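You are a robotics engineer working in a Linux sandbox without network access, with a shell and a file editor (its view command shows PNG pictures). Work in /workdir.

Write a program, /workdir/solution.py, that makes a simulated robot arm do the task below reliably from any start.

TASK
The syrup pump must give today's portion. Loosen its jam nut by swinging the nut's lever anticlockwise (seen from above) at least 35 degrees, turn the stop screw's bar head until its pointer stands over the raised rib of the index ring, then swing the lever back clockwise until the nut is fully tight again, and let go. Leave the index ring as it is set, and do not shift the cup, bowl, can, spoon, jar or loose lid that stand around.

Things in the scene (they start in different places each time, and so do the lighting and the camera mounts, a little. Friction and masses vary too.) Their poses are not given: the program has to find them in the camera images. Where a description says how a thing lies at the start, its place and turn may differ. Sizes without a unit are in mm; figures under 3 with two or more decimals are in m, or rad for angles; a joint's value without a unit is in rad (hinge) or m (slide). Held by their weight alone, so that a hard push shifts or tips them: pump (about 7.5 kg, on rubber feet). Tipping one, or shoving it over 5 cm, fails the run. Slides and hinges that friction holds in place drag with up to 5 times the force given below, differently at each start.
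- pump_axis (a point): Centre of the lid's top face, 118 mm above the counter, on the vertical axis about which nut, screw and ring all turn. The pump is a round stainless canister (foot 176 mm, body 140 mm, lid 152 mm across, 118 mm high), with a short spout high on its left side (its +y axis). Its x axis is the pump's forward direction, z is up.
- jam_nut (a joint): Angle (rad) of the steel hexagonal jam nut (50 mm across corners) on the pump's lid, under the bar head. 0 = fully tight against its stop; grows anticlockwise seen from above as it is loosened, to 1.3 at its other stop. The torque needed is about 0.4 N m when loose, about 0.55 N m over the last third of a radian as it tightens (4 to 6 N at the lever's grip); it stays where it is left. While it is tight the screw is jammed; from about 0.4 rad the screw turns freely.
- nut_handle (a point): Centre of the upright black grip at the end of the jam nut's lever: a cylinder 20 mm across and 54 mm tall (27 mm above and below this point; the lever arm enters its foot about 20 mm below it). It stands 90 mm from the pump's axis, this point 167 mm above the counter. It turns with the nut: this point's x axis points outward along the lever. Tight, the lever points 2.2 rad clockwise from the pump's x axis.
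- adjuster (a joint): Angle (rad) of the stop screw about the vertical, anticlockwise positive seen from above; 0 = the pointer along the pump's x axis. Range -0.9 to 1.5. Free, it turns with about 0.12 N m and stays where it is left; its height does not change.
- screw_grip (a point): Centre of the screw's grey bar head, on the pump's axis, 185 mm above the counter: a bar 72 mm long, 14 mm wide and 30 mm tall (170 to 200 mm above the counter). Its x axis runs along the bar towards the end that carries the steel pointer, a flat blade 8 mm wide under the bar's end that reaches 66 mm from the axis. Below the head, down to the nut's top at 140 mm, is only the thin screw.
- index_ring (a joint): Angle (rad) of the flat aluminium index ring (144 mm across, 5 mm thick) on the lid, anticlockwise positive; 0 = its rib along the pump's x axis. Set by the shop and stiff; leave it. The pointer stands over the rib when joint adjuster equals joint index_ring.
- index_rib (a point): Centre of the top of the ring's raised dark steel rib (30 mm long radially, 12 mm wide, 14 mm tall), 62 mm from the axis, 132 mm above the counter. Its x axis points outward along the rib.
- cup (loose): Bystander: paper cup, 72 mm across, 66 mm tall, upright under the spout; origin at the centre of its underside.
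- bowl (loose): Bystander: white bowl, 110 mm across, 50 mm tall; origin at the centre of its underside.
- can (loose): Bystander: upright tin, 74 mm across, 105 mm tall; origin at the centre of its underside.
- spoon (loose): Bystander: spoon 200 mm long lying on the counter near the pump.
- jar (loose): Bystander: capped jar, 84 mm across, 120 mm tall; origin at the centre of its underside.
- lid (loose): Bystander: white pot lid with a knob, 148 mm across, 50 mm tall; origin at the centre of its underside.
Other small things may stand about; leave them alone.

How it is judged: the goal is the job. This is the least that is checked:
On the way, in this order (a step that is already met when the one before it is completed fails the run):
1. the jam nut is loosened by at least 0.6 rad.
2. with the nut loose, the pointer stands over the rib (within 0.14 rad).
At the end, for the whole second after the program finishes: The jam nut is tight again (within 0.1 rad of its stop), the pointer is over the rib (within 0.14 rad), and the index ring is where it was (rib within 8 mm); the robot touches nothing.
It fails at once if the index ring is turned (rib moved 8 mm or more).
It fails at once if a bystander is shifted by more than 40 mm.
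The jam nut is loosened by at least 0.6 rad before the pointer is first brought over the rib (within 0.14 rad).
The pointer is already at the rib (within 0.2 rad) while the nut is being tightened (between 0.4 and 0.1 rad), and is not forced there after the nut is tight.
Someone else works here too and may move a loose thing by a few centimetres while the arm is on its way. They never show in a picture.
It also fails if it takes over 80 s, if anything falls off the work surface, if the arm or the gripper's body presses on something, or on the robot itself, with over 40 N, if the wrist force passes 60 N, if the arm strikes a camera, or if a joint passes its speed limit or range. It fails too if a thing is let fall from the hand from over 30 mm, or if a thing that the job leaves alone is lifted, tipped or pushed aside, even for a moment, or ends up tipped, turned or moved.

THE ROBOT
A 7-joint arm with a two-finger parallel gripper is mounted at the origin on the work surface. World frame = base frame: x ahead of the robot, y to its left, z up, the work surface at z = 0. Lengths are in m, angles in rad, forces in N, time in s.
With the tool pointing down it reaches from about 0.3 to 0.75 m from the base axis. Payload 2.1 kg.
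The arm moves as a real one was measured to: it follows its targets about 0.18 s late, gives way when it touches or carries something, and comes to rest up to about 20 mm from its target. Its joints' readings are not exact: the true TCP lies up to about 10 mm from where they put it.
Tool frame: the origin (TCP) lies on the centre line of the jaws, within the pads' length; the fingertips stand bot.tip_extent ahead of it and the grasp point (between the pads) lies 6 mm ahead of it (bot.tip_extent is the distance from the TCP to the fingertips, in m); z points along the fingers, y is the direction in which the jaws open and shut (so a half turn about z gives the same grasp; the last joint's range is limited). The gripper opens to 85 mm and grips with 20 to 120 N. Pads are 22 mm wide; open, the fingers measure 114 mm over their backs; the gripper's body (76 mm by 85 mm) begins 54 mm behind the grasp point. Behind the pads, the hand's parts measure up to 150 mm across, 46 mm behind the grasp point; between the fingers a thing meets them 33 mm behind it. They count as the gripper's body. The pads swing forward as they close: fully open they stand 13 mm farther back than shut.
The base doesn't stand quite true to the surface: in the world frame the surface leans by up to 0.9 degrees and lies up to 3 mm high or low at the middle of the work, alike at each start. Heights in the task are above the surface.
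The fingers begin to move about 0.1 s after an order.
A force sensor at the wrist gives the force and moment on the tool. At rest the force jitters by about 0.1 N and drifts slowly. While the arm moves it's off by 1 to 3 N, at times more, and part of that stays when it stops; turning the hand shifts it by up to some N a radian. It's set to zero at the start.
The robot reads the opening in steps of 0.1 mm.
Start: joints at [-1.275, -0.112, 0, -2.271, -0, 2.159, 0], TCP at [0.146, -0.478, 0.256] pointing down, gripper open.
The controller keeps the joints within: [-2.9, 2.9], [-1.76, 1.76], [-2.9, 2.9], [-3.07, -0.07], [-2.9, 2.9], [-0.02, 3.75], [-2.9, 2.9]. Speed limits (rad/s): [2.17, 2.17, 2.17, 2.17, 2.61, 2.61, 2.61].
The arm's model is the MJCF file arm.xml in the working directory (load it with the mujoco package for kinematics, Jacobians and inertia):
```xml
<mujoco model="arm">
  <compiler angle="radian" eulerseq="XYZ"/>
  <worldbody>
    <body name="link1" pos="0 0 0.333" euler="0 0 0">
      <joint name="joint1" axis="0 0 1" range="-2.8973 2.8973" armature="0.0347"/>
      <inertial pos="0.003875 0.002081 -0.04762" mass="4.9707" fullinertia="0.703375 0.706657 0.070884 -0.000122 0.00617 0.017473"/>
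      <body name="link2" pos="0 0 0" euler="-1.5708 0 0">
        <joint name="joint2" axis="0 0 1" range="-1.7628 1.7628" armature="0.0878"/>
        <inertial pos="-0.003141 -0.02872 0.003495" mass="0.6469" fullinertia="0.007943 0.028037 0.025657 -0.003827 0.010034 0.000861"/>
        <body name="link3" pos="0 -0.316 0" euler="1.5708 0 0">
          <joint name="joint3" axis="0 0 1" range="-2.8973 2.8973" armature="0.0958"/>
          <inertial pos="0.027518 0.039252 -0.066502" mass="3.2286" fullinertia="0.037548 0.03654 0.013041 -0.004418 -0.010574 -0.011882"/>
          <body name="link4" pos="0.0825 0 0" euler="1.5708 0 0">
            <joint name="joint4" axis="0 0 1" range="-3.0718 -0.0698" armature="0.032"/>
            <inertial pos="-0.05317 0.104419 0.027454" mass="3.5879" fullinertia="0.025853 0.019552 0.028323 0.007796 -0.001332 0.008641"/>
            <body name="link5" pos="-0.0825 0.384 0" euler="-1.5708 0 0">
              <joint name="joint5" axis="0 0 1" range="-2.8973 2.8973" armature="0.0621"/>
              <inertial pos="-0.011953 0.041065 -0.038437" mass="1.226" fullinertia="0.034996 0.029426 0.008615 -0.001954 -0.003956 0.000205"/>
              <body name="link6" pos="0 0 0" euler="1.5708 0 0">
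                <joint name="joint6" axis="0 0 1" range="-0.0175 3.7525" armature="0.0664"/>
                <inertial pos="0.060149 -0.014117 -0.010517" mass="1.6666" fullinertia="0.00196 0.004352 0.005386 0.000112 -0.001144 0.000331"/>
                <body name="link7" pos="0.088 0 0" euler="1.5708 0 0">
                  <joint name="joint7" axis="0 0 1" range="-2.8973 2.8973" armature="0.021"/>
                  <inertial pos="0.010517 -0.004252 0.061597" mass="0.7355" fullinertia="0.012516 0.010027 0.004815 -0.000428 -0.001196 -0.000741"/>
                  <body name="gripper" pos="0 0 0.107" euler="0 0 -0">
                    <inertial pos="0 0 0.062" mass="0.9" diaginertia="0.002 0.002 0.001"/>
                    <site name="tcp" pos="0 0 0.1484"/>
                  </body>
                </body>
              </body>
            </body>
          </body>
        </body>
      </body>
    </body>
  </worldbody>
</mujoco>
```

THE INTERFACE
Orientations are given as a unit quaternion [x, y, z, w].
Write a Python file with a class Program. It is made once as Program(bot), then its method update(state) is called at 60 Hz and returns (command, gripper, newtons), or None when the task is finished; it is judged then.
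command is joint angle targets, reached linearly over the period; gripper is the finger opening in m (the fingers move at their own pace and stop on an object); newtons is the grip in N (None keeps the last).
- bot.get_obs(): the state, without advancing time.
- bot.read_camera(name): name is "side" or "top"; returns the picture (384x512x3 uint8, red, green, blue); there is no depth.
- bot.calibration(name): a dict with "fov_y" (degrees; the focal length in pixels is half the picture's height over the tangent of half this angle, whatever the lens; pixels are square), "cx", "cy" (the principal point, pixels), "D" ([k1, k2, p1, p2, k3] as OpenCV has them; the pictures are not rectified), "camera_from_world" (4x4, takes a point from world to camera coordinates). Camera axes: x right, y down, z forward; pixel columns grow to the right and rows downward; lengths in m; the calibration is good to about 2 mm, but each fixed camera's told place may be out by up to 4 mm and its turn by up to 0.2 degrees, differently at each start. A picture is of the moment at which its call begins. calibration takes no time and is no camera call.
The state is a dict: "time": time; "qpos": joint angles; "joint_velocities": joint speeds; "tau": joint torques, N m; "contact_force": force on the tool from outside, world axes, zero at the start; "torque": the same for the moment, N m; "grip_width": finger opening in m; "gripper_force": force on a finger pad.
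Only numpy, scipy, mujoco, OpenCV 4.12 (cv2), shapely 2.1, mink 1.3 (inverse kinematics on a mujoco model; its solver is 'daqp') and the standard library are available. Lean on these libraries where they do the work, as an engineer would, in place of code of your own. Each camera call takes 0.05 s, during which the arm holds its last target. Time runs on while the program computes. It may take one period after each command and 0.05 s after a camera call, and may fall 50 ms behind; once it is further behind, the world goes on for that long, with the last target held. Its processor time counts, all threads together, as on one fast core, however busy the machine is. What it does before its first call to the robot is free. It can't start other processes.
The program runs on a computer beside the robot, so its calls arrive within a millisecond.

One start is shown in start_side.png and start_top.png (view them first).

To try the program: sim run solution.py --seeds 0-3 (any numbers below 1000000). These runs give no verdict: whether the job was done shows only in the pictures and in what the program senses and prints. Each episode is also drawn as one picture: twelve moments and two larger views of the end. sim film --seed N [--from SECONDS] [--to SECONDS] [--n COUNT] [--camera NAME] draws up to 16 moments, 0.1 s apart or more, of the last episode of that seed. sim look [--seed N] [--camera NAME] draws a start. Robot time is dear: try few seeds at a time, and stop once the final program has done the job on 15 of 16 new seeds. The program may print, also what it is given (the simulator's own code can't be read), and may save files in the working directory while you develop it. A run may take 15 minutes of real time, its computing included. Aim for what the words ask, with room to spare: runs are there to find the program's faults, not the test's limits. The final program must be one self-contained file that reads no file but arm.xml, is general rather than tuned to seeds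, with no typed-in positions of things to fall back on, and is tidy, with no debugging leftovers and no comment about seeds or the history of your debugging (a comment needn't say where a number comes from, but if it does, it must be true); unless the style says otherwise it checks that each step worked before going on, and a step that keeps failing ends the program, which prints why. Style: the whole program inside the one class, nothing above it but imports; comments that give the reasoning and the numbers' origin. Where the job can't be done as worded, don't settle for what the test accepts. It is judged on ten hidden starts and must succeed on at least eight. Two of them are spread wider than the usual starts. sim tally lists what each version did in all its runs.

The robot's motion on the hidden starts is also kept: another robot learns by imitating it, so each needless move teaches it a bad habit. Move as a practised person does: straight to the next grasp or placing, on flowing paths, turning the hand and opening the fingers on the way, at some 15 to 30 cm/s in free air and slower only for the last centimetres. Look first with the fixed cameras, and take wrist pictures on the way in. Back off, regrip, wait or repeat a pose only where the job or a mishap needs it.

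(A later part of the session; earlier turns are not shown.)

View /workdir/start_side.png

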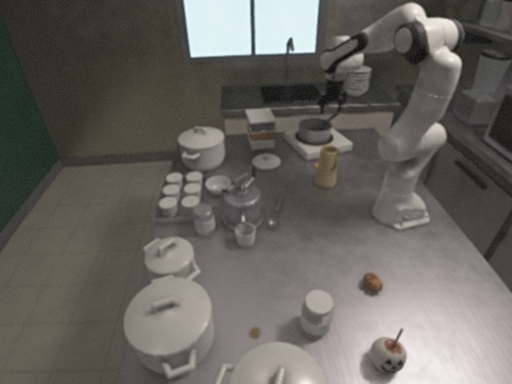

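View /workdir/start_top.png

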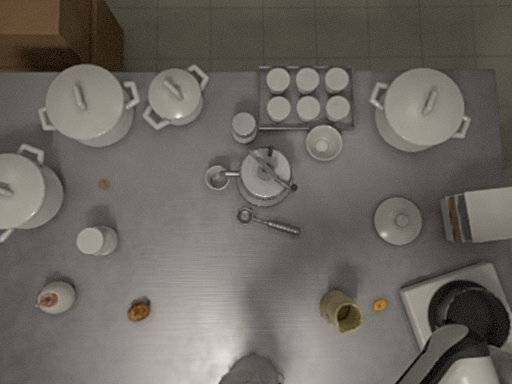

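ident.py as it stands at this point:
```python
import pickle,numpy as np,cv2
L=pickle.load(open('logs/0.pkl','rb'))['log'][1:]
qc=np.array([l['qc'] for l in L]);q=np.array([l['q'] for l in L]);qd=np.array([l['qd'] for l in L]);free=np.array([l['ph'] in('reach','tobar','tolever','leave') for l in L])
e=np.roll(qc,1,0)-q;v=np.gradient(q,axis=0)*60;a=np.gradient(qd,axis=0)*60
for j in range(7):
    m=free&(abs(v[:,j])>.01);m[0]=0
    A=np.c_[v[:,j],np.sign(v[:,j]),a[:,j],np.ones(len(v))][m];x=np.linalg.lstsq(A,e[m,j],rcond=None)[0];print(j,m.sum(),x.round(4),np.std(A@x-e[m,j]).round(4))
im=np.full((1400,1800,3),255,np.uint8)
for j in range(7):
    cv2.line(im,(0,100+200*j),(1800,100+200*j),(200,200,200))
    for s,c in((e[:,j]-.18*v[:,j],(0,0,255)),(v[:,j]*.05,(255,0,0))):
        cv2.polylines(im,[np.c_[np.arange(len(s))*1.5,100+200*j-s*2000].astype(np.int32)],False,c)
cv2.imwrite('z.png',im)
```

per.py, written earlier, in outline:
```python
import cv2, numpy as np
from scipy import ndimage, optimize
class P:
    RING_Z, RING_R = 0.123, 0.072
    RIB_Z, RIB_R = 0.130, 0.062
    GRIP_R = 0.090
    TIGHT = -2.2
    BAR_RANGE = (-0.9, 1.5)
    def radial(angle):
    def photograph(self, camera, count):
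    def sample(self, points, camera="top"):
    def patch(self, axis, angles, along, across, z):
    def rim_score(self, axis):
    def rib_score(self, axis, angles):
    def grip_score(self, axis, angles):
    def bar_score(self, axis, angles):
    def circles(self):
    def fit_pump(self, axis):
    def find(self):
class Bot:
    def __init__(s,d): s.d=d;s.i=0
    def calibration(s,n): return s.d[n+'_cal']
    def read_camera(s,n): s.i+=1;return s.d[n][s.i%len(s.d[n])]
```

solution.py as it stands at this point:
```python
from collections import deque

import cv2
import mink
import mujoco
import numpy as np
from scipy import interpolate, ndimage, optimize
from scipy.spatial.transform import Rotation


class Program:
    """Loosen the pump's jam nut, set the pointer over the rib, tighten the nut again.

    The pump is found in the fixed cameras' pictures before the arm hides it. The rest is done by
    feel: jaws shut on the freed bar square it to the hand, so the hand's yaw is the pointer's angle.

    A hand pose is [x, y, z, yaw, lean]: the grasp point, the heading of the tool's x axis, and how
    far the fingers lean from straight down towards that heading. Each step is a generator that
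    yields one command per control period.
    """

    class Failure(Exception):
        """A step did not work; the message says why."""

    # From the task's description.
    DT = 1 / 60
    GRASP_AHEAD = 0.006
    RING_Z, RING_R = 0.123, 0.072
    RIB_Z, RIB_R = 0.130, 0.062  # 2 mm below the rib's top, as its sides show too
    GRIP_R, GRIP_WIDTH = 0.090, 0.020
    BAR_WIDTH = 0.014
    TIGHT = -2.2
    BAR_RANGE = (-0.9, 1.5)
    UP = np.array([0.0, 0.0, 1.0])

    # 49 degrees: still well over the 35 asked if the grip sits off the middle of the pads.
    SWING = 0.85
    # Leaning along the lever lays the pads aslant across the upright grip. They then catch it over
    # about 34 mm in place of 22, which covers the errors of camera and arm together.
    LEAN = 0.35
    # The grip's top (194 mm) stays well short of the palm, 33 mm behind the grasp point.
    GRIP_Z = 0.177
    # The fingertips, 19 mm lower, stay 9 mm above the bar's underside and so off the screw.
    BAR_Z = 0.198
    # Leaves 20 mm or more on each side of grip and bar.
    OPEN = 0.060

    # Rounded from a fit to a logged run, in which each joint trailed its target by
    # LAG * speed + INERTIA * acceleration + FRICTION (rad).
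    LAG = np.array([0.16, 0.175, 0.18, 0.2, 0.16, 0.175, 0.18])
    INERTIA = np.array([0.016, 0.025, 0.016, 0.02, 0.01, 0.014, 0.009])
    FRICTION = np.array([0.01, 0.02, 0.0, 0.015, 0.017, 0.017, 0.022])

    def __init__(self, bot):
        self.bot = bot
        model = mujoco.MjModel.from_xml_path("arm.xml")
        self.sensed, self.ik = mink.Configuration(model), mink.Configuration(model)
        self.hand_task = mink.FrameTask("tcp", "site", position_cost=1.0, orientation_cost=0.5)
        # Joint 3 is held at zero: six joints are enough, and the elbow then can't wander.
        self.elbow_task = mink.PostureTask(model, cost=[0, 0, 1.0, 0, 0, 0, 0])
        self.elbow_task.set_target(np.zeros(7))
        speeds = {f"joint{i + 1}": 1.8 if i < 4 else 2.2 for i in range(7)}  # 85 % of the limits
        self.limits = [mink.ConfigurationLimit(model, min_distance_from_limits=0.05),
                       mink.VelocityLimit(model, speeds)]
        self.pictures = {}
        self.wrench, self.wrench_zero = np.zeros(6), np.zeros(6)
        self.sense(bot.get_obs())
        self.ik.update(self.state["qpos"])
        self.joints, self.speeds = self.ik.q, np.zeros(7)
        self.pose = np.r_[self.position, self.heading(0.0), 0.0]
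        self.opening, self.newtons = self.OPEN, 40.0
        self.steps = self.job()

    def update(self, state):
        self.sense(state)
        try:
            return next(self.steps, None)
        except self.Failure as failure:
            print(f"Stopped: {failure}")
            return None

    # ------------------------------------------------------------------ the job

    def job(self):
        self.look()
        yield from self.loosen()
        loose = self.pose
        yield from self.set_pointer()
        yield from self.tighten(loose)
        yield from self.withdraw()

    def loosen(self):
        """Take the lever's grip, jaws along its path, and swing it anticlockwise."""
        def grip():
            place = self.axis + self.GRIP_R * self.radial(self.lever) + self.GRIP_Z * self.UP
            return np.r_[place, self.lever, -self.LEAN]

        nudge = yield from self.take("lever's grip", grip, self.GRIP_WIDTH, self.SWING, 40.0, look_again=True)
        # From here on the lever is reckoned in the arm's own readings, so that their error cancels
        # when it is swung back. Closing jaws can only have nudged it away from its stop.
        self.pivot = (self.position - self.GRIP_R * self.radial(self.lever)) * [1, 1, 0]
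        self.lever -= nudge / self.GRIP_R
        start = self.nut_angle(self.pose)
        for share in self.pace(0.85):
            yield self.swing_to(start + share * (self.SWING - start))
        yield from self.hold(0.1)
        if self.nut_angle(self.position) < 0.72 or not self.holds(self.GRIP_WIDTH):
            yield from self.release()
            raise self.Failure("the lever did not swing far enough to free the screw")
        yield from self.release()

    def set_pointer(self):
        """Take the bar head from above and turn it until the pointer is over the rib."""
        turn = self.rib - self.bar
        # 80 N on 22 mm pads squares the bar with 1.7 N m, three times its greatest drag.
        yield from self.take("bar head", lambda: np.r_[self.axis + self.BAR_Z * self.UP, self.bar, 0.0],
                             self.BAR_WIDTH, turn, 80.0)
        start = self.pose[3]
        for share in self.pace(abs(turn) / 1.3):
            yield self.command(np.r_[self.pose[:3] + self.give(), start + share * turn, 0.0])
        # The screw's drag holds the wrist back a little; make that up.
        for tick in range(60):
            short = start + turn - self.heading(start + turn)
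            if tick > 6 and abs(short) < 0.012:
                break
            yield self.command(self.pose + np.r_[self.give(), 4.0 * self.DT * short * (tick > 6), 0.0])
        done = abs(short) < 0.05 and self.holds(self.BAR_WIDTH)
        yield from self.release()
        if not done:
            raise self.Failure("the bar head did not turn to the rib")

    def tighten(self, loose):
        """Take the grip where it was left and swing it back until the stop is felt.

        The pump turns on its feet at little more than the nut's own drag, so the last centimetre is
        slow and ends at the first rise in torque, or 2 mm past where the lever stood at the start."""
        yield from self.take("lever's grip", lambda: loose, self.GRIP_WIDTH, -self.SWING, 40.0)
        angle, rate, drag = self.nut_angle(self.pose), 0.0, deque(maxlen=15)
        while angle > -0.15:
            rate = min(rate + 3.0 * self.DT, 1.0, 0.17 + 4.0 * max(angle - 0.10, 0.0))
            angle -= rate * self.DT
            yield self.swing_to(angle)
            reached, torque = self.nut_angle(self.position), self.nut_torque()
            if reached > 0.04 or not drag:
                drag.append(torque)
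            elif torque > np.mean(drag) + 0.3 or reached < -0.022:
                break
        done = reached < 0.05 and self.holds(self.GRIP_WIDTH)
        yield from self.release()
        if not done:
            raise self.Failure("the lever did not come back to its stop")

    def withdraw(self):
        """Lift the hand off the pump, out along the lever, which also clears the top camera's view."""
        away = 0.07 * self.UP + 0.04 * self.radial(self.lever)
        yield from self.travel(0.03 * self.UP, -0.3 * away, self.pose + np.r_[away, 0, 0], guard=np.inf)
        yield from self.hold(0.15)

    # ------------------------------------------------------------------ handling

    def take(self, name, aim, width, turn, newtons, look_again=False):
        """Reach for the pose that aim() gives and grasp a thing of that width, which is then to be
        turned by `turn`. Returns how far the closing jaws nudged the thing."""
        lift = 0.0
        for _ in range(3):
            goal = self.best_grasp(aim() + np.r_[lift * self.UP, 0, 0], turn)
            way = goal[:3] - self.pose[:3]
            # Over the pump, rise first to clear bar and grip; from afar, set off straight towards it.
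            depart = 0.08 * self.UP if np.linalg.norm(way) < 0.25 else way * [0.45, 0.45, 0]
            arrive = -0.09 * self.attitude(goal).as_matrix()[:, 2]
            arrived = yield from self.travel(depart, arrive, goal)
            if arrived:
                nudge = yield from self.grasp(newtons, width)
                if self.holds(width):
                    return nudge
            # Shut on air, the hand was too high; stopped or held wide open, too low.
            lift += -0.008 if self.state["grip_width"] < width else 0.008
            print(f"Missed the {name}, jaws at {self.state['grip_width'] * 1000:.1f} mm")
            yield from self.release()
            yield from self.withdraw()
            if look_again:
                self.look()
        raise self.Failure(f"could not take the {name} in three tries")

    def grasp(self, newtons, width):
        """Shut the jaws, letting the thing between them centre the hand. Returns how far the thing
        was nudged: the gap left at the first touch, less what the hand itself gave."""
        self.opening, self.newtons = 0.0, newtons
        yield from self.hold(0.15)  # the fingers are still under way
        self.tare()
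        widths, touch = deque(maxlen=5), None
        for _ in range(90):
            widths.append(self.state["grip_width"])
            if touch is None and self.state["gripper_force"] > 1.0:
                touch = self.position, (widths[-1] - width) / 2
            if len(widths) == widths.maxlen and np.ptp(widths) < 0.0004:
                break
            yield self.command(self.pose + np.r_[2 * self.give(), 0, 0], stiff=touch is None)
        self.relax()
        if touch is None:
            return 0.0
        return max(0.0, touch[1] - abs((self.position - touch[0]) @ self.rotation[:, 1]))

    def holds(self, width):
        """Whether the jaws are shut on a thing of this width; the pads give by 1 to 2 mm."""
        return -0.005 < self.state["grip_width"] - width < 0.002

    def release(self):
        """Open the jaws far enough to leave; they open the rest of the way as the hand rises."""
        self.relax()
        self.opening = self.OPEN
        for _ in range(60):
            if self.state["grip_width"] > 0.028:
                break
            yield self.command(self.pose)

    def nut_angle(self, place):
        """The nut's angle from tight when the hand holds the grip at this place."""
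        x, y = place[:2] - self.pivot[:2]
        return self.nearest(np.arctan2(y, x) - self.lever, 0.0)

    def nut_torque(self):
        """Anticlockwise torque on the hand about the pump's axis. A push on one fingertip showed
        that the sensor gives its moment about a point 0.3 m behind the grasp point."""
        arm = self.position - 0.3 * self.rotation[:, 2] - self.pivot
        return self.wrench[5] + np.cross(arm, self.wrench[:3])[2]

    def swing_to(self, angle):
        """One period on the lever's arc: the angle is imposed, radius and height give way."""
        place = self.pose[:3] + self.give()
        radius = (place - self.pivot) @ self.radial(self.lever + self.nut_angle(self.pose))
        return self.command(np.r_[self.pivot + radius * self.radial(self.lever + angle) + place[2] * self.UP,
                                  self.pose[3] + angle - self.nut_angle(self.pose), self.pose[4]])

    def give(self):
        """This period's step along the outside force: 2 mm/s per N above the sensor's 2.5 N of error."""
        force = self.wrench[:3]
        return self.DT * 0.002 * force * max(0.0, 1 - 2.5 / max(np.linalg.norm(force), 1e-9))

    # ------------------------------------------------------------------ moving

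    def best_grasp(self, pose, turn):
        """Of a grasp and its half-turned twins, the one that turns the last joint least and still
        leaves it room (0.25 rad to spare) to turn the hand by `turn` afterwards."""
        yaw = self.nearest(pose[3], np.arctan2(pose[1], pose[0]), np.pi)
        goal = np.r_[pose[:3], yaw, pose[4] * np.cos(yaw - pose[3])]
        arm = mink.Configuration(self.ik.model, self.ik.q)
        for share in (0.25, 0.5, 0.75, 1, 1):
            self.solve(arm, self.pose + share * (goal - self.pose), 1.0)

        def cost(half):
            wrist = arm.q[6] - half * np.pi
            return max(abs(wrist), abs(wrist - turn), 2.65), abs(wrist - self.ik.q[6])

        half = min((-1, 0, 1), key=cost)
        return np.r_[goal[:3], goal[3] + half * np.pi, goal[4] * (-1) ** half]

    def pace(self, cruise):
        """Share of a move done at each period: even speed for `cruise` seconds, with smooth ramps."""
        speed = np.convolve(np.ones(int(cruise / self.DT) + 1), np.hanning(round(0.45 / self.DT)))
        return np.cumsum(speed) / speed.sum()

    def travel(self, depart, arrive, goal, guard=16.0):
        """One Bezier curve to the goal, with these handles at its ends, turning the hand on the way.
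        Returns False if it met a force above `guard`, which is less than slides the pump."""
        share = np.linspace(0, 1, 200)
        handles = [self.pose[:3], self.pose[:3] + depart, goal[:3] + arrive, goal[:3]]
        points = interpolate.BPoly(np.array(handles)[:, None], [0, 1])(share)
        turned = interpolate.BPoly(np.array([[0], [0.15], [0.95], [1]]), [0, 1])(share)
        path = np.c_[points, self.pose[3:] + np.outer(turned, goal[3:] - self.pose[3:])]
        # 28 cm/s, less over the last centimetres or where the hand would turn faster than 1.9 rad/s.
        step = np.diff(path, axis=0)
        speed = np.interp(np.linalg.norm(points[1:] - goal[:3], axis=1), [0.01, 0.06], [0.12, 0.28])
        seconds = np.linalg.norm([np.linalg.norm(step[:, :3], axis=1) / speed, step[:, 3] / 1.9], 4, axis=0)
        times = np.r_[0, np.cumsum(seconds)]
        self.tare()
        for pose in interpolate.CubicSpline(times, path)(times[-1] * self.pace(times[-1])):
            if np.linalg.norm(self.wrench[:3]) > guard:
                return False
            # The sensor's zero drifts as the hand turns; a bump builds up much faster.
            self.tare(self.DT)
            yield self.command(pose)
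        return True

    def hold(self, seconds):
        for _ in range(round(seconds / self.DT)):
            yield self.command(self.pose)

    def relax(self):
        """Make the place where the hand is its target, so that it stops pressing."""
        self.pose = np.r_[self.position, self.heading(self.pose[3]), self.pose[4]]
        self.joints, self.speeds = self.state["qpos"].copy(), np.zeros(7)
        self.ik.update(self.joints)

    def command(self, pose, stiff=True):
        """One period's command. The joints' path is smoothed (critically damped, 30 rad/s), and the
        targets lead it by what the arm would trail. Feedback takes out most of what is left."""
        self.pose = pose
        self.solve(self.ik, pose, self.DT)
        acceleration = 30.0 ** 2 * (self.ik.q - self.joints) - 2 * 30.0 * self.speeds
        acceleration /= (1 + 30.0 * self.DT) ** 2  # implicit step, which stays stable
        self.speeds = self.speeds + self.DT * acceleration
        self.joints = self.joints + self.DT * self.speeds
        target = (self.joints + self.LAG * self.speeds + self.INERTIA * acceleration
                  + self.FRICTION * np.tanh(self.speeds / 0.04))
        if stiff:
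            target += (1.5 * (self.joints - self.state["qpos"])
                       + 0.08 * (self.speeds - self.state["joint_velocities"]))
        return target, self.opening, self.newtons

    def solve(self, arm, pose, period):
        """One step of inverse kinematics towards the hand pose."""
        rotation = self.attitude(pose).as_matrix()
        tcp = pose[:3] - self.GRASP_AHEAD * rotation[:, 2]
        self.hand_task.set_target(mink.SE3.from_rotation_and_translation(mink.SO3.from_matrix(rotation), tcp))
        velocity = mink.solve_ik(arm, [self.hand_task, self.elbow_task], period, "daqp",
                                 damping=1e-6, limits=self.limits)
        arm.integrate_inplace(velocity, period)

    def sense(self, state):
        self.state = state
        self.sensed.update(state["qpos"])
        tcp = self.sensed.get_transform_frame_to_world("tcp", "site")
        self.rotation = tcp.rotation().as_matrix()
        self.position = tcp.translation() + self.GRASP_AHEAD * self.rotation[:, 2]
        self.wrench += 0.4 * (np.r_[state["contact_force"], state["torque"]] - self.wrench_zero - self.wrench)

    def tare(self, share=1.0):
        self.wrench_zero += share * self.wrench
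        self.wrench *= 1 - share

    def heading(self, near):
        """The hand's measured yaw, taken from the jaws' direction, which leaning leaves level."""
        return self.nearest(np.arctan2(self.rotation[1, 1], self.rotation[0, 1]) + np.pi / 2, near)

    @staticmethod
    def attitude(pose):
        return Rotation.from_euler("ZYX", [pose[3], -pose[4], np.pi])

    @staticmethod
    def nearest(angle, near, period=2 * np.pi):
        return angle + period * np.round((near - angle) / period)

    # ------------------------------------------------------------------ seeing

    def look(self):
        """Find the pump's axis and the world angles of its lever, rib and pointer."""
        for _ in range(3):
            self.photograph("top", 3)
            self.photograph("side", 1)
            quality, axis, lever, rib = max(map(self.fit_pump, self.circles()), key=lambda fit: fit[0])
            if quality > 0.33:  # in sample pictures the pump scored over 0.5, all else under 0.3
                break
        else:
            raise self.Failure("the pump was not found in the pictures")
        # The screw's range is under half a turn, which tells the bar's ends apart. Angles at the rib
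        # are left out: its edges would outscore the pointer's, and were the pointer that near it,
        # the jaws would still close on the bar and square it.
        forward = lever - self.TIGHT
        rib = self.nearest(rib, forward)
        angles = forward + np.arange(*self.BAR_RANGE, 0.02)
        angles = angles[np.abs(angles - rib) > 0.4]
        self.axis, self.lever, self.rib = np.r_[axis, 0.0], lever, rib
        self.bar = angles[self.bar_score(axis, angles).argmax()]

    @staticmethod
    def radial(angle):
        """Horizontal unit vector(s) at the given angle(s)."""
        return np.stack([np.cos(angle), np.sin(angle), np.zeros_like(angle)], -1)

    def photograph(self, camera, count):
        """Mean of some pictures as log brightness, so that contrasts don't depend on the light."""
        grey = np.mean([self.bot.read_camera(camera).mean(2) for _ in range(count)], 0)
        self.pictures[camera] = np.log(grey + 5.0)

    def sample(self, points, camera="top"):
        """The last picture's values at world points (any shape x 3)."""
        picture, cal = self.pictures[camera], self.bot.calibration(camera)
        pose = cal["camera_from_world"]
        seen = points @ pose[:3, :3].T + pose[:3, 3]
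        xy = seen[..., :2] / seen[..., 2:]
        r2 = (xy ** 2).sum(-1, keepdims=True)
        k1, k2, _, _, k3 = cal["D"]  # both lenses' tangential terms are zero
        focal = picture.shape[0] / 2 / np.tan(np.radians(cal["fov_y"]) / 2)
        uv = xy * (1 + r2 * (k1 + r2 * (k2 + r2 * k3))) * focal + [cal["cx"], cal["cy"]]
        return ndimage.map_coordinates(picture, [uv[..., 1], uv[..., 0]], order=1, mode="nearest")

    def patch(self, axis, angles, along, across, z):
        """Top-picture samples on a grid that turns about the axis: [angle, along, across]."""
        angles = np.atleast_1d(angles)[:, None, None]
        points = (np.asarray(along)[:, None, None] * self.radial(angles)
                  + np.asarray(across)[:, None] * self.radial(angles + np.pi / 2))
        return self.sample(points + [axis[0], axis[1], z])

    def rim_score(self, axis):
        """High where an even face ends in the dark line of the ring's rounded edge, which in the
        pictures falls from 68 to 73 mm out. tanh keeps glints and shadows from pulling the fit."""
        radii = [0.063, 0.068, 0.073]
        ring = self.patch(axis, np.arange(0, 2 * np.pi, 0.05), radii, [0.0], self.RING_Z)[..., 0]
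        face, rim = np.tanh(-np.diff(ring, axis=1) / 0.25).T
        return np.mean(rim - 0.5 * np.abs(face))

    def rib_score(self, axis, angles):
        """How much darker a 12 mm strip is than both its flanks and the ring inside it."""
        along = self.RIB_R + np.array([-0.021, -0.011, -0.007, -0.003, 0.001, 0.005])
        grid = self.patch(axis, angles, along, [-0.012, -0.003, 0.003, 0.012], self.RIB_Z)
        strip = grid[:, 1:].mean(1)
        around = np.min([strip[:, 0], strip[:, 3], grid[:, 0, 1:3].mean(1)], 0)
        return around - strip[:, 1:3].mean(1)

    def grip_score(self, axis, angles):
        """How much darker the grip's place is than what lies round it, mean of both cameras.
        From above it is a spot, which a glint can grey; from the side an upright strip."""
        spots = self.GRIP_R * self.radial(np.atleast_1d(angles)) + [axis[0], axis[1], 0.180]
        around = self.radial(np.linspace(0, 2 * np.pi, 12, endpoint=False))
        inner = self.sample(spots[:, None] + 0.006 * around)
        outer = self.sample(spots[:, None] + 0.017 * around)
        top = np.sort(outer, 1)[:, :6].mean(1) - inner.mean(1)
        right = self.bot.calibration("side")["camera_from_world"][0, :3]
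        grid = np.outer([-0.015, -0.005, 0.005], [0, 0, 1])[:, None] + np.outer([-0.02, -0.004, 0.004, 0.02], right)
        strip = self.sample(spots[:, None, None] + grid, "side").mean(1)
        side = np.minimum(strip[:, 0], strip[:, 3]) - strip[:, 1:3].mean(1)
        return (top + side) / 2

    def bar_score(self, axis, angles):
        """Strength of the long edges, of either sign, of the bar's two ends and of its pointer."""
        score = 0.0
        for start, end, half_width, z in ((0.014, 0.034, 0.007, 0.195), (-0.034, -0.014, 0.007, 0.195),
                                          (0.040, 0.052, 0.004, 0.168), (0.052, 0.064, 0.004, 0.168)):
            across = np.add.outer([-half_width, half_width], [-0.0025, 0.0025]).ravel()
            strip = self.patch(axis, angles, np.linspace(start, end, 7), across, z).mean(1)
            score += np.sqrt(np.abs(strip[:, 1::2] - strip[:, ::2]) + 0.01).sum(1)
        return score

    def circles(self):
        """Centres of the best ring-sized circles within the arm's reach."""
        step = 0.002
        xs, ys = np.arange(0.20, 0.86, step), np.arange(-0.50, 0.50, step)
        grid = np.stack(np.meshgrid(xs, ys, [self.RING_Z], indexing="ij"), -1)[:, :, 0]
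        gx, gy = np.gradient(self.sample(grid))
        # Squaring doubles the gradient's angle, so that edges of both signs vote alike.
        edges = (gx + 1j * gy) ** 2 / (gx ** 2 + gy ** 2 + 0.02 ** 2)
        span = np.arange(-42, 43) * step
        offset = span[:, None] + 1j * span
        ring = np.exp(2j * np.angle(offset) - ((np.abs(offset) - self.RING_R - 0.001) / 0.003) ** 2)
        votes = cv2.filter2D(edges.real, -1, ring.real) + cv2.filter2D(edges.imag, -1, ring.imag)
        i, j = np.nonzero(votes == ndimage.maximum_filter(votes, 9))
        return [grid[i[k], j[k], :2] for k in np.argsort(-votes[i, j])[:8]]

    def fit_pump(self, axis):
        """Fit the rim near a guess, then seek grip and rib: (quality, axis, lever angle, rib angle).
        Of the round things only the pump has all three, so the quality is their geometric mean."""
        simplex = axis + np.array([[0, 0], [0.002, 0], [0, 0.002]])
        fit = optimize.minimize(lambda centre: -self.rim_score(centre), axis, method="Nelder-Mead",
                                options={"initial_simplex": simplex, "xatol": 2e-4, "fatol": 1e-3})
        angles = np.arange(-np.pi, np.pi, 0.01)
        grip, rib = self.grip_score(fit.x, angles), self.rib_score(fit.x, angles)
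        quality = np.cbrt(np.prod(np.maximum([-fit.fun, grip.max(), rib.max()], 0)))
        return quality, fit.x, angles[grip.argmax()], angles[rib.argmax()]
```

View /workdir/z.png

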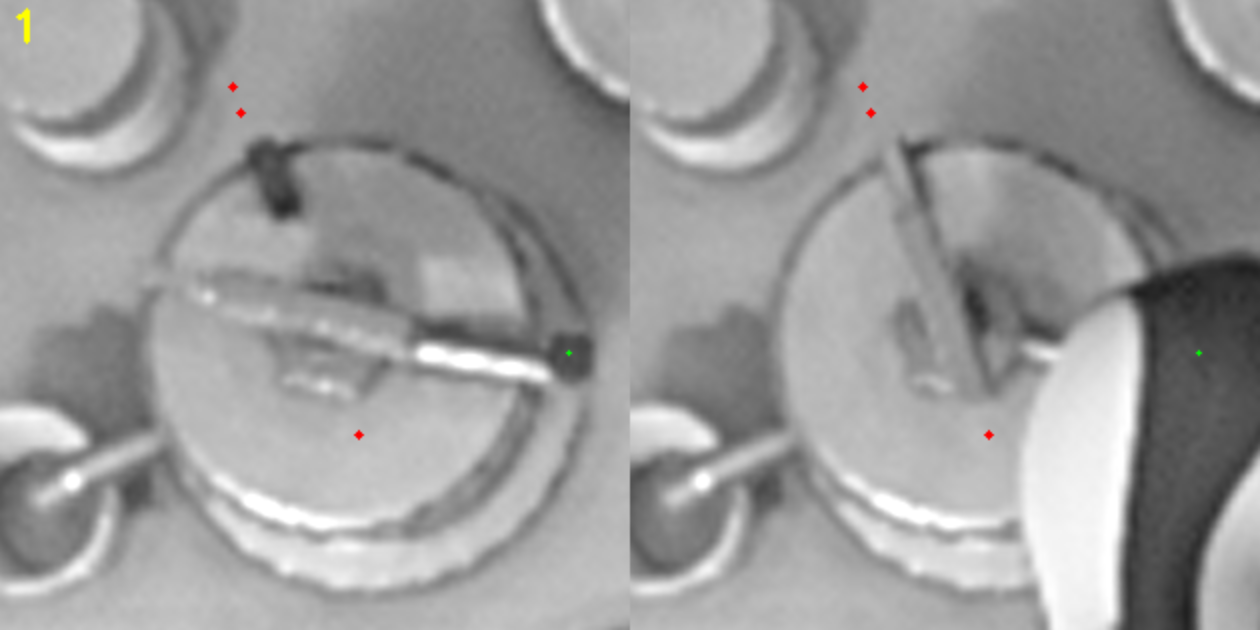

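```bash
cd /workdir; cat > ident.py <<'E'
import pickle,numpy as np,mujoco,solution
from scipy.signal import lfilter
np.set_printoptions(precision=4,suppress=True,linewidth=200)
P=solution.Program;m=mujoco.MjModel.from_xml_path('arm.xml');dd=mujoco.MjData(m);D=[]
for k in(0,1):
    L=pickle.load(open(f'logs/{k}.pkl','rb'))['log'][1:-1]
    q=np.array([l['q'] for l in L]);v=np.array([l['qd'] for l in L])
    if k==0:u=np.array([l['qc'] for l in L]);free=np.array([l['ph'] in('reach','tobar','tolever','leave') for l in L])
    else:
        j=np.array([l['jr'] for l in L]);s=np.diff(j,axis=0,prepend=j[:1])*60;a=np.diff(s,axis=0,prepend=s[:1])*60
        u=j+P.LAG*s+P.INERTIA*a+P.FRICTION*np.tanh(s/.04)+1.5*(j-q)+.08*(s-v);free=np.array([l['ph'].endswith(('travel','grasp/hold')) for l in L]);free&=np.roll(free,10)
    a=np.gradient(v,axis=0)*60;Ma=[]
    for qq,vv,aa in zip(q,v,a):
        dd.qpos=qq;dd.qvel=vv;dd.qacc=aa;m.opt.gravity[:]=0;mujoco.mj_inverse(m,dd);Ma.append(dd.qfrc_inverse.copy())
    free[:10]=0;D.append((q,v,a,np.array(Ma),u,free))
pickle.dump(D,open('id.pkl','wb'))
for j in(0,1,3,4,5,6):
  res=[]
  for d in range(0,9):
   for tau in(0,.02,.04,.07,.1):
    A=[];y=[]
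    for q,v,a,Ma,u,free in D:
        al=1/(1+tau*60);uf=lfilter([al],[1,al-1],u[:,j]-u[0,j])+u[0,j];mk=free&(abs(v[:,j])>.02)
        A.append(np.c_[v[:,j],np.sign(v[:,j]),Ma[:,j],np.ones(len(v))][mk]);y.append((np.roll(uf,d)-q[:,j])[mk])
    A=np.vstack(A);y=np.concatenate(y);x=np.linalg.lstsq(A,y,rcond=None)[0];res.append((np.std(A@x-y).round(4),d,tau,x))
  res.sort(key=lambda r:r[0]);print(j,*res[:3],[r for r in res if r[1]==1 and r[2]==0][0],sep='\n  ')
E
python ident.py
```

```text
0
  (np.float64(0.0037), 4, 0.04, array([ 0.085 ,  0.0063,  0.0041, -0.0031]))
  (np.float64(0.0038), 3, 0.07, array([ 0.072 ,  0.0061,  0.004 , -0.0031]))
  (np.float64(0.0038), 4, 0.07, array([ 0.0578,  0.0059,  0.0033, -0.0035]))
  (np.float64(0.0161), 1, 0, array([ 0.1552,  0.008 ,  0.008 , -0.0003]))
1
  (np.float64(0.011), 5, 0.1, array([ 0.0875,  0.0091,  0.0023, -0.009 ]))
  (np.float64(0.011), 6, 0.1, array([ 0.076 ,  0.0081,  0.0017, -0.0089]))
  (np.float64(0.0112), 4, 0.1, array([ 0.098 ,  0.0101,  0.0029, -0.009 ]))
  (np.float64(0.0313), 1, 0, array([ 0.1692,  0.0207,  0.0071, -0.0088]))
3
  (np.float64(0.0128), 6, 0.1, array([ 0.0622,  0.0099, -0.0005,  0.0018]))
  (np.float64(0.0128), 7, 0.1, array([ 0.0455,  0.0098, -0.0007,  0.0018]))
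  (np.float64(0.013), 5, 0.1, array([ 0.0784,  0.0099, -0.0001,  0.0019]))
  (np.float64(0.0367), 1, 0, array([0.2133, 0.0125, 0.0049, 0.0014]))
4
  (np.float64(0.0032), 4, 0.07, array([ 0.0516,  0.0144,  0.0029, -0.0004]))
  (np.float64(0.0032), 5, 0.04, array([ 0.0639,  0.015 , -0.0031, -0.0005]))
  (np.float64(0.0032), 5, 0.07, array([ 0.0351,  0.0143, -0.0038, -0.0004]))
  (np.float64(0.0118), 1, 0, array([0.1631, 0.0154, 0.0687, 0.0001]))
5
  (np.float64(0.0096), 7, 0.1, array([ 0.008 ,  0.0067,  0.0001, -0.0059]))
  (np.float64(0.0097), 6, 0.1, array([ 0.023 ,  0.0074, -0.0005, -0.0059]))
  (np.float64(0.0098), 6, 0.07, array([ 0.0455,  0.0098, -0.0028, -0.0059]))
  (np.float64(0.0424), 1, 0, array([ 0.1439,  0.0222,  0.0157, -0.0057]))
6
  (np.float64(0.0085), 4, 0.1, array([ 0.0353,  0.0179, -0.0033, -0.0027]))
  (np.float64(0.0085), 5, 0.1, array([ 0.019 ,  0.0175, -0.0209, -0.0026]))
  (np.float64(0.0086), 6, 0.1, array([ 0.0026,  0.0171, -0.0302, -0.0024]))
  (np.float64(0.0232), 1, 0, array([ 0.1794,  0.0199,  0.2857, -0.0039]))
```

```bash
cd /workdir; cat > ident2.py <<'E'
import pickle,numpy as np,mujoco
from scipy.signal import lfilter
from scipy.optimize import least_squares
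np.set_printoptions(precision=3,suppress=True,linewidth=200)
m=mujoco.MjModel.from_xml_path('arm.xml');dd=mujoco.MjData(m);D=pickle.load(open('id.pkl','rb'));Js=[]
for q,*_ in D:
    J=[]
    for qq in q:
        dd.qpos=qq;mujoco.mj_forward(m,dd);jp=np.zeros((3,7));jr=jp.copy();mujoco.mj_jac(m,dd,jp,jr,dd.body('gripper').xpos,m.body('gripper').id);J.append((jp.T@jp,jr.T@jr))
    Js.append(np.array(J))
def res(x,d,tau,full=False):
    Kq,Dq,F,B=x[:28].reshape(4,7);kx,kr,dx,dr=x[28:];o=[]
    for (q,v,a,Ma,u,free),J in zip(D,Js):
        al=1/(1+tau*60);uf=lfilter([al],[1,al-1],u-u[0],axis=0)+u[0];e=np.roll(uf,d,0)-q
        K=np.diag(Kq)+kx*J[:,0]+kr*J[:,1];Dm=np.diag(Dq)+dx*J[:,0]+dr*J[:,1]
        r=np.einsum('nij,nj->ni',K,e)-np.einsum('nij,nj->ni',Dm,v)-Ma-F*np.sign(v)-B
        o.append(np.where(free[:,None]&(abs(v)>.02),r,np.nan))
    o=np.vstack(o)
    if full:return np.nanstd(o,0)
    return np.r_[o[~np.isnan(o)],3*(x-x0)/sc]
x0=np.r_[40,30,50,25,35,25,10,4,6,5,5,3,2,1,np.ones(7),np.zeros(7),750,15,37,2.];sc=np.r_[x0[:14]*.3,np.ones(14)*3,x0[28:]*.3]
R=[]
for d in range(1,8):
    for tau in(0,.02,.04,.07,.1):
        r=least_squares(res,x0,args=(d,tau));R.append((r.cost,d,tau,r.x))
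R.sort(key=lambda r:r[0])
for c,d,tau,x in R[:4]:print(c,d,tau,x[:28].reshape(4,7),x[28:],res(x,d,tau,True),sep='\n')
print([(round(r[0]),r[1],r[2]) for r in R])
pickle.dump(R[0],open('fit.pkl','wb'))
E
python ident2.py
```

```text
187.91985349912298
5
0
[[36.374 30.227 50.587 22.263 34.003 23.912  9.832]
 [ 4.119  5.637  5.008  4.955  3.055  2.058  0.997]
 [ 0.743  1.269  0.693  0.897  0.787  0.539  0.506]
 [-0.435 -1.396 -0.276  1.185  0.085  0.092  0.003]]
[393.188  14.993  35.729   1.955]
[0.155 0.543 0.153 0.347 0.082 0.109 0.052]
198.10459510458543
4
0.02
[[36.42  30.696 50.808 22.578 34.758 24.968  9.909]
 [ 4.029  5.754  5.007  4.937  3.025  2.012  0.986]
 [ 0.776  1.3    0.712  0.947  0.797  0.567  0.504]
 [-0.452 -1.462 -0.254  1.24   0.086  0.092  0.003]]
[419.133  15.152  36.724   1.91 ]
[0.174 0.553 0.177 0.361 0.093 0.123 0.06 ]
280.6156524868952
3
0.04
[[34.008 32.292 51.912 21.577 35.515 25.436  9.909]
 [ 4.016  5.961  5.006  4.746  2.947  1.869  0.965]
 [ 0.791  1.372  0.689  0.992  0.796  0.573  0.475]
 [-0.435 -1.508 -0.202  1.273  0.091  0.087  0.003]]
[440.844  14.175  35.268   1.736]
[0.292 0.614 0.348 0.445 0.107 0.165 0.098]
377.3845144390821
4
0.04
[[44.408 30.786 48.669 26.328 36.728 28.828 10.36 ]
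 [ 3.061  5.933  5.011  4.95   2.86   1.944  0.927]
 [ 0.841  1.241  0.881  1.06   0.779  0.623  0.52 ]
 [-0.622 -1.77  -0.289  1.47   0.074  0.124  0.003]]
[519.54   17.48   43.06    1.778]
[0.326 0.766 0.442 0.446 0.176 0.178 0.081]
[(188, 5, 0), (198, 4, 0.02), (281, 3, 0.04), (377, 4, 0.04), (421, 3, 0.07), (457, 2, 0.07), (482, 4, 0), (502, 3, 0.02), (533, 5, 0.02), (578, 6, 0), (589, 2, 0.1), (694, 2, 0.04), (747, 1, 0.1), (913, 1, 0.07), (962, 3, 0.1), (1062, 4, 0.07), (1164, 3, 0), (1165, 2, 0.02), (1312, 5, 0.04), (1394, 1, 0.04), (1861, 6, 0.02), (2002, 7, 0), (2027, 1, 0.02), (2035, 4, 0.1), (2049, 2, 0), (2621, 5, 0.07), (3046, 1, 0), (3360, 6, 0.04), (3800, 5, 0.1), (4357, 7, 0.02), (5016, 6, 0.07), (5905, 6, 0.1), (6260, 7, 0.04), (7550, 7, 0.07), (7789, 7, 0.1)]
```

```bash
cd /workdir; python - <<'E'
s=open('solution.py').read()
def rep(a,b):
    global s
    assert a in s,a
    s=s.replace(a,b)
def between(a,b,n):
    global s
    i=s.index(a);j=s.index(b,i);s=s[:i]+n+s[j:]
between("    # Rounded from a fit","    def __init__","""    # Rounded from a fit to logged runs: the arm hears its targets five periods late, and pulls towards
    # them with springs and dampers on its joints and on its flange (moving, then turning).
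    DELAY = 5
    JOINT_SPRING, FLANGE_SPRING = np.array([37, 30, 50, 23, 35, 24, 10]), np.repeat([400, 15], 3)
    JOINT_DAMPER, FLANGE_DAMPER = np.array([4, 5.7, 5, 5, 3, 2, 1]), np.repeat([36, 2], 3)
    FRICTION = np.array([0.75, 1.25, 0.7, 0.9, 0.8, 0.55, 0.5])  # N m
    KP, KI, KC = 0.6, 1.5, 3.0

""")
rep("""        self.joints, self.speeds = self.ik.q, np.zeros(7)
        self.pose = np.r_[self.position, self.heading(0.0), 0.0]
""","""        self.pose, self.sag = np.zeros(5), np.zeros(7)
        self.relax()
""")
rep("        self.ik.update(self.state[\"qpos\"])\n        self.pose, self.sag","        self.pose, self.sag")
rep("""        self.ik.update(self.joints)
""","""        self.sent = deque([self.joints], maxlen=self.DELAY + 1)
        self.effort = 0.0
        self.ik.update(self.joints)
""")
between("    def command(","    def solve",'''    def command(self, pose, drive=None, stiff=True):
        """One period's command towards the hand pose.

        The targets lead the joints' path by the torque it needs, over the arm's stiffness. What error
        is left is summed up: in free air on all joints; while holding, only along `drive`, the
        direction (moving, turning) in which the thing is free, so that the arm never fights it."""
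        self.pose = pose
        self.solve(self.ik, pose, self.DT)
        # A critically damped filter (30 rad/s, implicit step) gives a smooth speed and acceleration.
        acceleration = (30 ** 2 * (self.ik.q - self.joints) - (60 + 30 ** 2 * self.DT) * self.speeds)
        acceleration /= (1 + 30 * self.DT) ** 2
        self.speeds = self.speeds + self.DT * acceleration
        self.joints = self.joints + self.DT * self.speeds
        self.sent.append(self.joints)
        error = self.sent[0] - self.state["qpos"]

        flange = self.ik.get_frame_jacobian("gripper", "body")
        spring = np.diag(self.JOINT_SPRING) + flange.T * self.FLANGE_SPRING @ flange
        damper = np.diag(self.JOINT_DAMPER) + flange.T * self.FLANGE_DAMPER @ flange
        torque = (self.ik.get_inertia_matrix() @ acceleration + damper @ self.speeds
                  + self.FRICTION * np.tanh(self.speeds / 0.02) + self.sag)
        if drive is None:
            self.sag = np.clip(self.sag + self.KI * self.DT * spring @ error, -3, 3)
        elif drive.any():
            along = (drive.reshape(2, 3) @ self.rotation).ravel() @ self.ik.get_frame_jacobian("tcp", "site")
            self.effort += self.KC * self.DT * (along @ error) / (along @ np.linalg.solve(spring, along))
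            torque += self.effort * along
        return self.joints + np.linalg.solve(spring, torque) + self.KP * error, self.opening, self.newtons

''')
rep("def command(self, pose, drive=None, stiff=True)","def command(self, pose, drive=None)")
rep("self.command(self.pose + np.r_[2 * self.give(), 0, 0], stiff=touch is None)","self.command(self.pose + np.r_[3 * self.give(), 0, 0], self.HELD)")
rep("""                break
            yield self.command(self.pose)

    def nut_angle""","""                break
            yield self.command(self.pose, self.HELD)

    def nut_angle""")
rep("    UP = np.array([0.0, 0.0, 1.0])\n","    UP = np.array([0.0, 0.0, 1.0])\n    HELD, SPIN = np.zeros(6), np.r_[0, 0, 0, UP]  # how a held thing is free: not at all, or about the vertical\n")
between("        return self.command(np.r_[self.pivot + radius","    def give","""        pose = np.r_[self.pivot + radius * self.radial(self.lever + angle) + place[2] * self.UP,
                     self.pose[3] + angle - self.nut_angle(self.pose), self.pose[4]]
        return self.command(pose, np.r_[self.radial(self.lever + angle + np.pi / 2), 0, 0, 0])

""")
rep("""        for share in self.pace(0.85):
            yield self.swing_to(start + share * (self.SWING - start))
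        yield from self.hold(0.1)
""","""        for share in np.r_[self.pace(0.85), np.ones(self.DELAY)]:
            yield self.swing_to(start + share * (self.SWING - start))
""")
between("        for share in self.pace(abs(turn)","        done = abs(short)","""        for share in self.pace(abs(turn) / 1.2):
            yield self.command(np.r_[self.pose[:3] + self.give(), start + share * turn, 0.0], self.SPIN)
        for tick in range(60):  # the screw's drag may still hold the wrist back a little
            short = start + turn - self.heading(start + turn)
            if tick >= self.DELAY and abs(short) < 0.02:
                break
            yield self.command(self.pose, self.SPIN)
""")
rep("""        self.lever -= nudge""","""        # The jaws have centred on the grip, which shows that error across the lever, as it is at the bar too.
        across = self.radial(self.lever + np.pi / 2)
        self.axis = self.axis + ((self.pivot - self.axis) @ across - nudge) * across
        self.lever -= nudge""")
rep("OPEN = 0.060","OPEN = 0.066");rep("Leaves 20 mm or more","Leaves 23 mm or more")
rep("0.45 / self.DT","0.5 / self.DT")
open('solution.py','w').write(s)
E
cat > surr.py <<'E'
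import pickle,sys,numpy as np,mujoco,solution
from per import Bot
np.set_printoptions(precision=1,suppress=True,linewidth=200)
x=pickle.load(open('fit.pkl','rb'))[3];Kq,Dq,F,B=x[:28].reshape(4,7)
def run(seed,drag=.45,fs=1.,off=(.008,-.004),par={},fake=None):
    m=mujoco.MjModel.from_xml_path('arm.xml');m.opt.gravity[:]=0;m.opt.timestep=1/1200;m.dof_frictionloss[:]=F*fs;m.dof_solimp[:,:2]=.99;d=mujoco.MjData(m);d.qpos=[-1.275,-.112,0,-2.271,0,2.159,0];mujoco.mj_forward(m,d)
    class R(Bot):
        w=.085;f=np.zeros(3);M=np.zeros(3);gf=0;t=0
        def get_obs(s): return dict(time=s.t,qpos=d.qpos.copy(),joint_velocities=d.qvel.copy(),contact_force=s.f,torque=s.M,grip_width=s.w,gripper_force=s.gf)
    P=type('P',(solution.Program,),dict(par))
    if fake:
        def look(s): s.axis,s.lever,s.rib,s.bar=np.r_[fake[:2],0],fake[2]-2.2,fake[2]+fake[3],fake[2]+fake[4]
        P.look=look
    b=R(pickle.load(open(f'data/g{seed}.pkl','rb')));p=P(b);U=[d.qpos.copy()]*5;G=[.085]*6;log=[];th=0;c=None;rad=P.radial;hold=None
    while (r:=p.update(b.get_obs())) is not None:
        if c is None:c=p.axis+[*off,0];l0=p.lever
        U.append(r[0]);G.append(r[1]);g=p.steps;names=[]
        while g is not None and hasattr(g,'gi_code'): names.append(g.gi_code.co_name); g=g.gi_yieldfrom
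        bar=np.linalg.norm((p.position-c)[:2])<.04;W=.014 if bar else .02
        b.w=max(W-.001,b.w+np.clip(G[-7]-b.w,-.0025,.0025));fa=0;Ma=0
        for i in range(20):
            u=U[-6]+(U[-5]-U[-6])*(i+1)/20
            J=np.zeros((6,7));mujoco.mj_jacBody(m,d,J[:3],J[3:],m.body('gripper').id)
            tau=(np.diag(Kq)+J.T*np.repeat(x[28:30],3)@J)@(u-d.qpos)-(np.diag(Dq)+J.T*np.repeat(x[30:],3)@J)@d.qvel-B
            Rm=d.site_xmat[0].reshape(3,3);pos=d.site_xpos[0]+.006*Rm[:,2];mujoco.mj_jacSite(m,d,J[:3],J[3:],0);v=J@d.qvel
            o=(c if bar else c+.09*rad(l0+th))+[0,0,pos[2]];f=np.zeros(3);mz=0;e=(o-pos)@Rm[:,1];gap=max(0,(b.w-W)/2)
            if pos[2]<.21 and np.linalg.norm(o-pos)<.04:
                if b.w<W:
                    if hold is None:hold=Rm.T@(o-pos);hold[1]=0;hz=pos[2]
                    o[2]=hz;f=8000*(o-pos-Rm@hold)-40*v[:3];mz=-(drag*.8 if bar else 0)*np.tanh(v[5]/.03)
                else:
                    hold=None;f=8000*np.sign(e)*max(0,abs(e)-gap)*Rm[:,1]
                if not bar:
                    T=-.09*f@rad(l0+th+np.pi/2);lim=drag*(1.37 if th<.33 else 1);th=max(0,th+np.sign(T)*max(0,abs(T)-lim)/(8000*.0081)*.5)
            d.qfrc_applied=tau+J.T@np.r_[f,0,0,mz];mujoco.mj_step(m,d);fa=fa+f/20;Ma+=mz/20
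        b.f=fa;b.M=np.cross(.3*Rm[:,2],fa)+[0,0,Ma];b.gf=np.linalg.norm(fa);b.t+=1/60
        mm=mujoco.MjData(m);mm.qpos=p.sent[0];mujoco.mj_kinematics(m,mm)
        log.append((b.t,'/'.join(names[1:]),(mm.site_xpos[0]-d.site_xpos[0])*1e3,(p.position-p.pose[:3])*1e3,fa,th,p.pose[3]-p.heading(p.pose[3]),d.qpos.copy(),d.qvel.copy(),p.nut_torque() if hasattr(p,'pivot') else 0))
    return log
def summ(L):
    tr=[np.linalg.norm(l[2]) for l in L if l[1].endswith('travel')];ar=[np.linalg.norm(a[3]) for a,b in zip(L,L[1:]) if a[1].endswith('grasp/hold') and not b[1].endswith('hold')]
    return f"T{L[-1][0]:.1f} trav rms {np.sqrt(np.mean(np.square(tr))):.1f} max {max(tr):.1f} arrive {np.array(ar)} Fmax {max(np.linalg.norm(l[4]) for l in L):.1f} Mmax {max(l[9] for l in L if l[1].startswith('tighten') and 'take' not in l[1]):.2f} th {max(l[5] for l in L):.3f} {L[-1][5]:.3f} yaw {[l[6] for l in L if l[1]=='set_pointer'][-1]:.3f}"
if __name__=='__main__':
    for kp,ki,kc in((0,0,3),(0.6,0,3),(.6,1.5,3),(.6,3,3),(1,1.5,3),(1,2.5,4),(.3,1.5,2)):
        for drag,fs in((.45,1),(.45,1.4),(1.5,.7)):print(kp,ki,kc,drag,fs,summ(run(1,drag,fs,par=dict(KP=kp,KI=ki,KC=kc))))
E
python surr.py
```

```text
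0 0 3 0.45 1 T14.4 trav rms 5.9 max 8.0 arrive [4.8 5.4 4.8] Fmax 12.7 Mmax 1.01 th 0.912 0.000 yaw -0.002
0 0 3 0.45 1.4 T14.5 trav rms 5.5 max 7.7 arrive [4.9 3.3 3.9] Fmax 12.7 Mmax 1.02 th 0.899 0.000 yaw -0.001
0 0 3 1.5 0.7 T14.1 trav rms 6.9 max 9.8 arrive [6.6 7.5 6.4] Fmax 27.9 Mmax 2.16 th 0.996 0.000 yaw -0.000
0.6 0 3 0.45 1 T14.3 trav rms 4.5 max 6.4 arrive [2.5 2.9 2.4] Fmax 12.0 Mmax 1.04 th 0.855 0.000 yaw -0.004
0.6 0 3 0.45 1.4 T14.3 trav rms 4.1 max 7.0 arrive [2.7 1.6 2.7] Fmax 12.7 Mmax 1.04 th 0.845 0.000 yaw -0.005
0.6 0 3 1.5 0.7 T14.2 trav rms 5.4 max 7.7 arrive [3.8 4.6 2.9] Fmax 26.4 Mmax 2.20 th 0.860 0.000 yaw -0.007
0.6 1.5 3 0.45 1 T14.3 trav rms 3.4 max 6.1 arrive [0.8 0.6 1.9] Fmax 13.1 Mmax 1.03 th 0.852 0.000 yaw -0.004
0.6 1.5 3 0.45 1.4 T14.3 trav rms 3.2 max 5.9 arrive [1.1 3.  2.8] Fmax 12.3 Mmax 1.05 th 0.857 0.000 yaw -0.005
0.6 1.5 3 1.5 0.7 T14.2 trav rms 4.1 max 6.9 arrive [0.7 2.  1.3] Fmax 26.3 Mmax 2.21 th 0.852 0.000 yaw -0.006
0.6 3 3 0.45 1 T14.3 trav rms 3.4 max 5.8 arrive [1.1 0.7 2.2] Fmax 13.1 Mmax 1.03 th 0.850 0.000 yaw -0.004
0.6 3 3 0.45 1.4 T14.3 trav rms 3.3 max 5.8 arrive [0.9 3.1 2.3] Fmax 13.0 Mmax 1.03 th 0.856 0.000 yaw -0.005
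0.6 3 3 1.5 0.7 T14.2 trav rms 3.9 max 6.4 arrive [1.3 2.4 2.5] Fmax 26.3 Mmax 2.20 th 0.849 0.000 yaw -0.006
1 1.5 3 0.45 1 T14.3 trav rms 3.4 max 5.6 arrive [0.9 1.3 1.5] Fmax 13.1 Mmax 1.05 th 0.843 0.000 yaw -0.005
1 1.5 3 0.45 1.4 T14.3 trav rms 3.2 max 5.6 arrive [1.4 3.1 2.5] Fmax 12.3 Mmax 1.05 th 0.849 0.000 yaw -0.006
1 1.5 3 1.5 0.7 T14.2 trav rms 4.0 max 6.5 arrive [0.5 1.2 1.2] Fmax 25.9 Mmax 2.22 th 0.793 0.000 yaw -0.007
1 2.5 4 0.45 1 T14.3 trav rms 3.4 max 5.5 arrive [1.2 1.6 1.7] Fmax 13.1 Mmax 1.06 th 0.849 0.000 yaw -0.004
1 2.5 4 0.45 1.4 T14.3 trav rms 3.3 max 6.2 arrive [1.8 3.1 2.4] Fmax 13.0 Mmax 1.06 th 0.853 0.000 yaw -0.005
1 2.5 4 1.5 0.7 T14.1 trav rms 3.9 max 6.2 arrive [0.8 1.5 1.4] Fmax 26.1 Mmax 2.22 th 0.819 0.000 yaw -0.006
0.3 1.5 2 0.45 1 T14.4 trav rms 3.4 max 6.6 arrive [0.7 0.6 1.6] Fmax 13.1 Mmax 1.02 th 0.853 0.000 yaw -0.004
0.3 1.5 2 0.45 1.4 T14.4 trav rms 3.2 max 6.4 arrive [0.8 3.3 2.8] Fmax 12.1 Mmax 1.03 th 0.859 0.000 yaw -0.007
0.3 1.5 2 1.5 0.7 T14.3 trav rms 4.4 max 7.5 arrive [0.7 2.5 0.6] Fmax 26.7 Mmax 2.24 th 0.815 0.000 yaw -0.008
```

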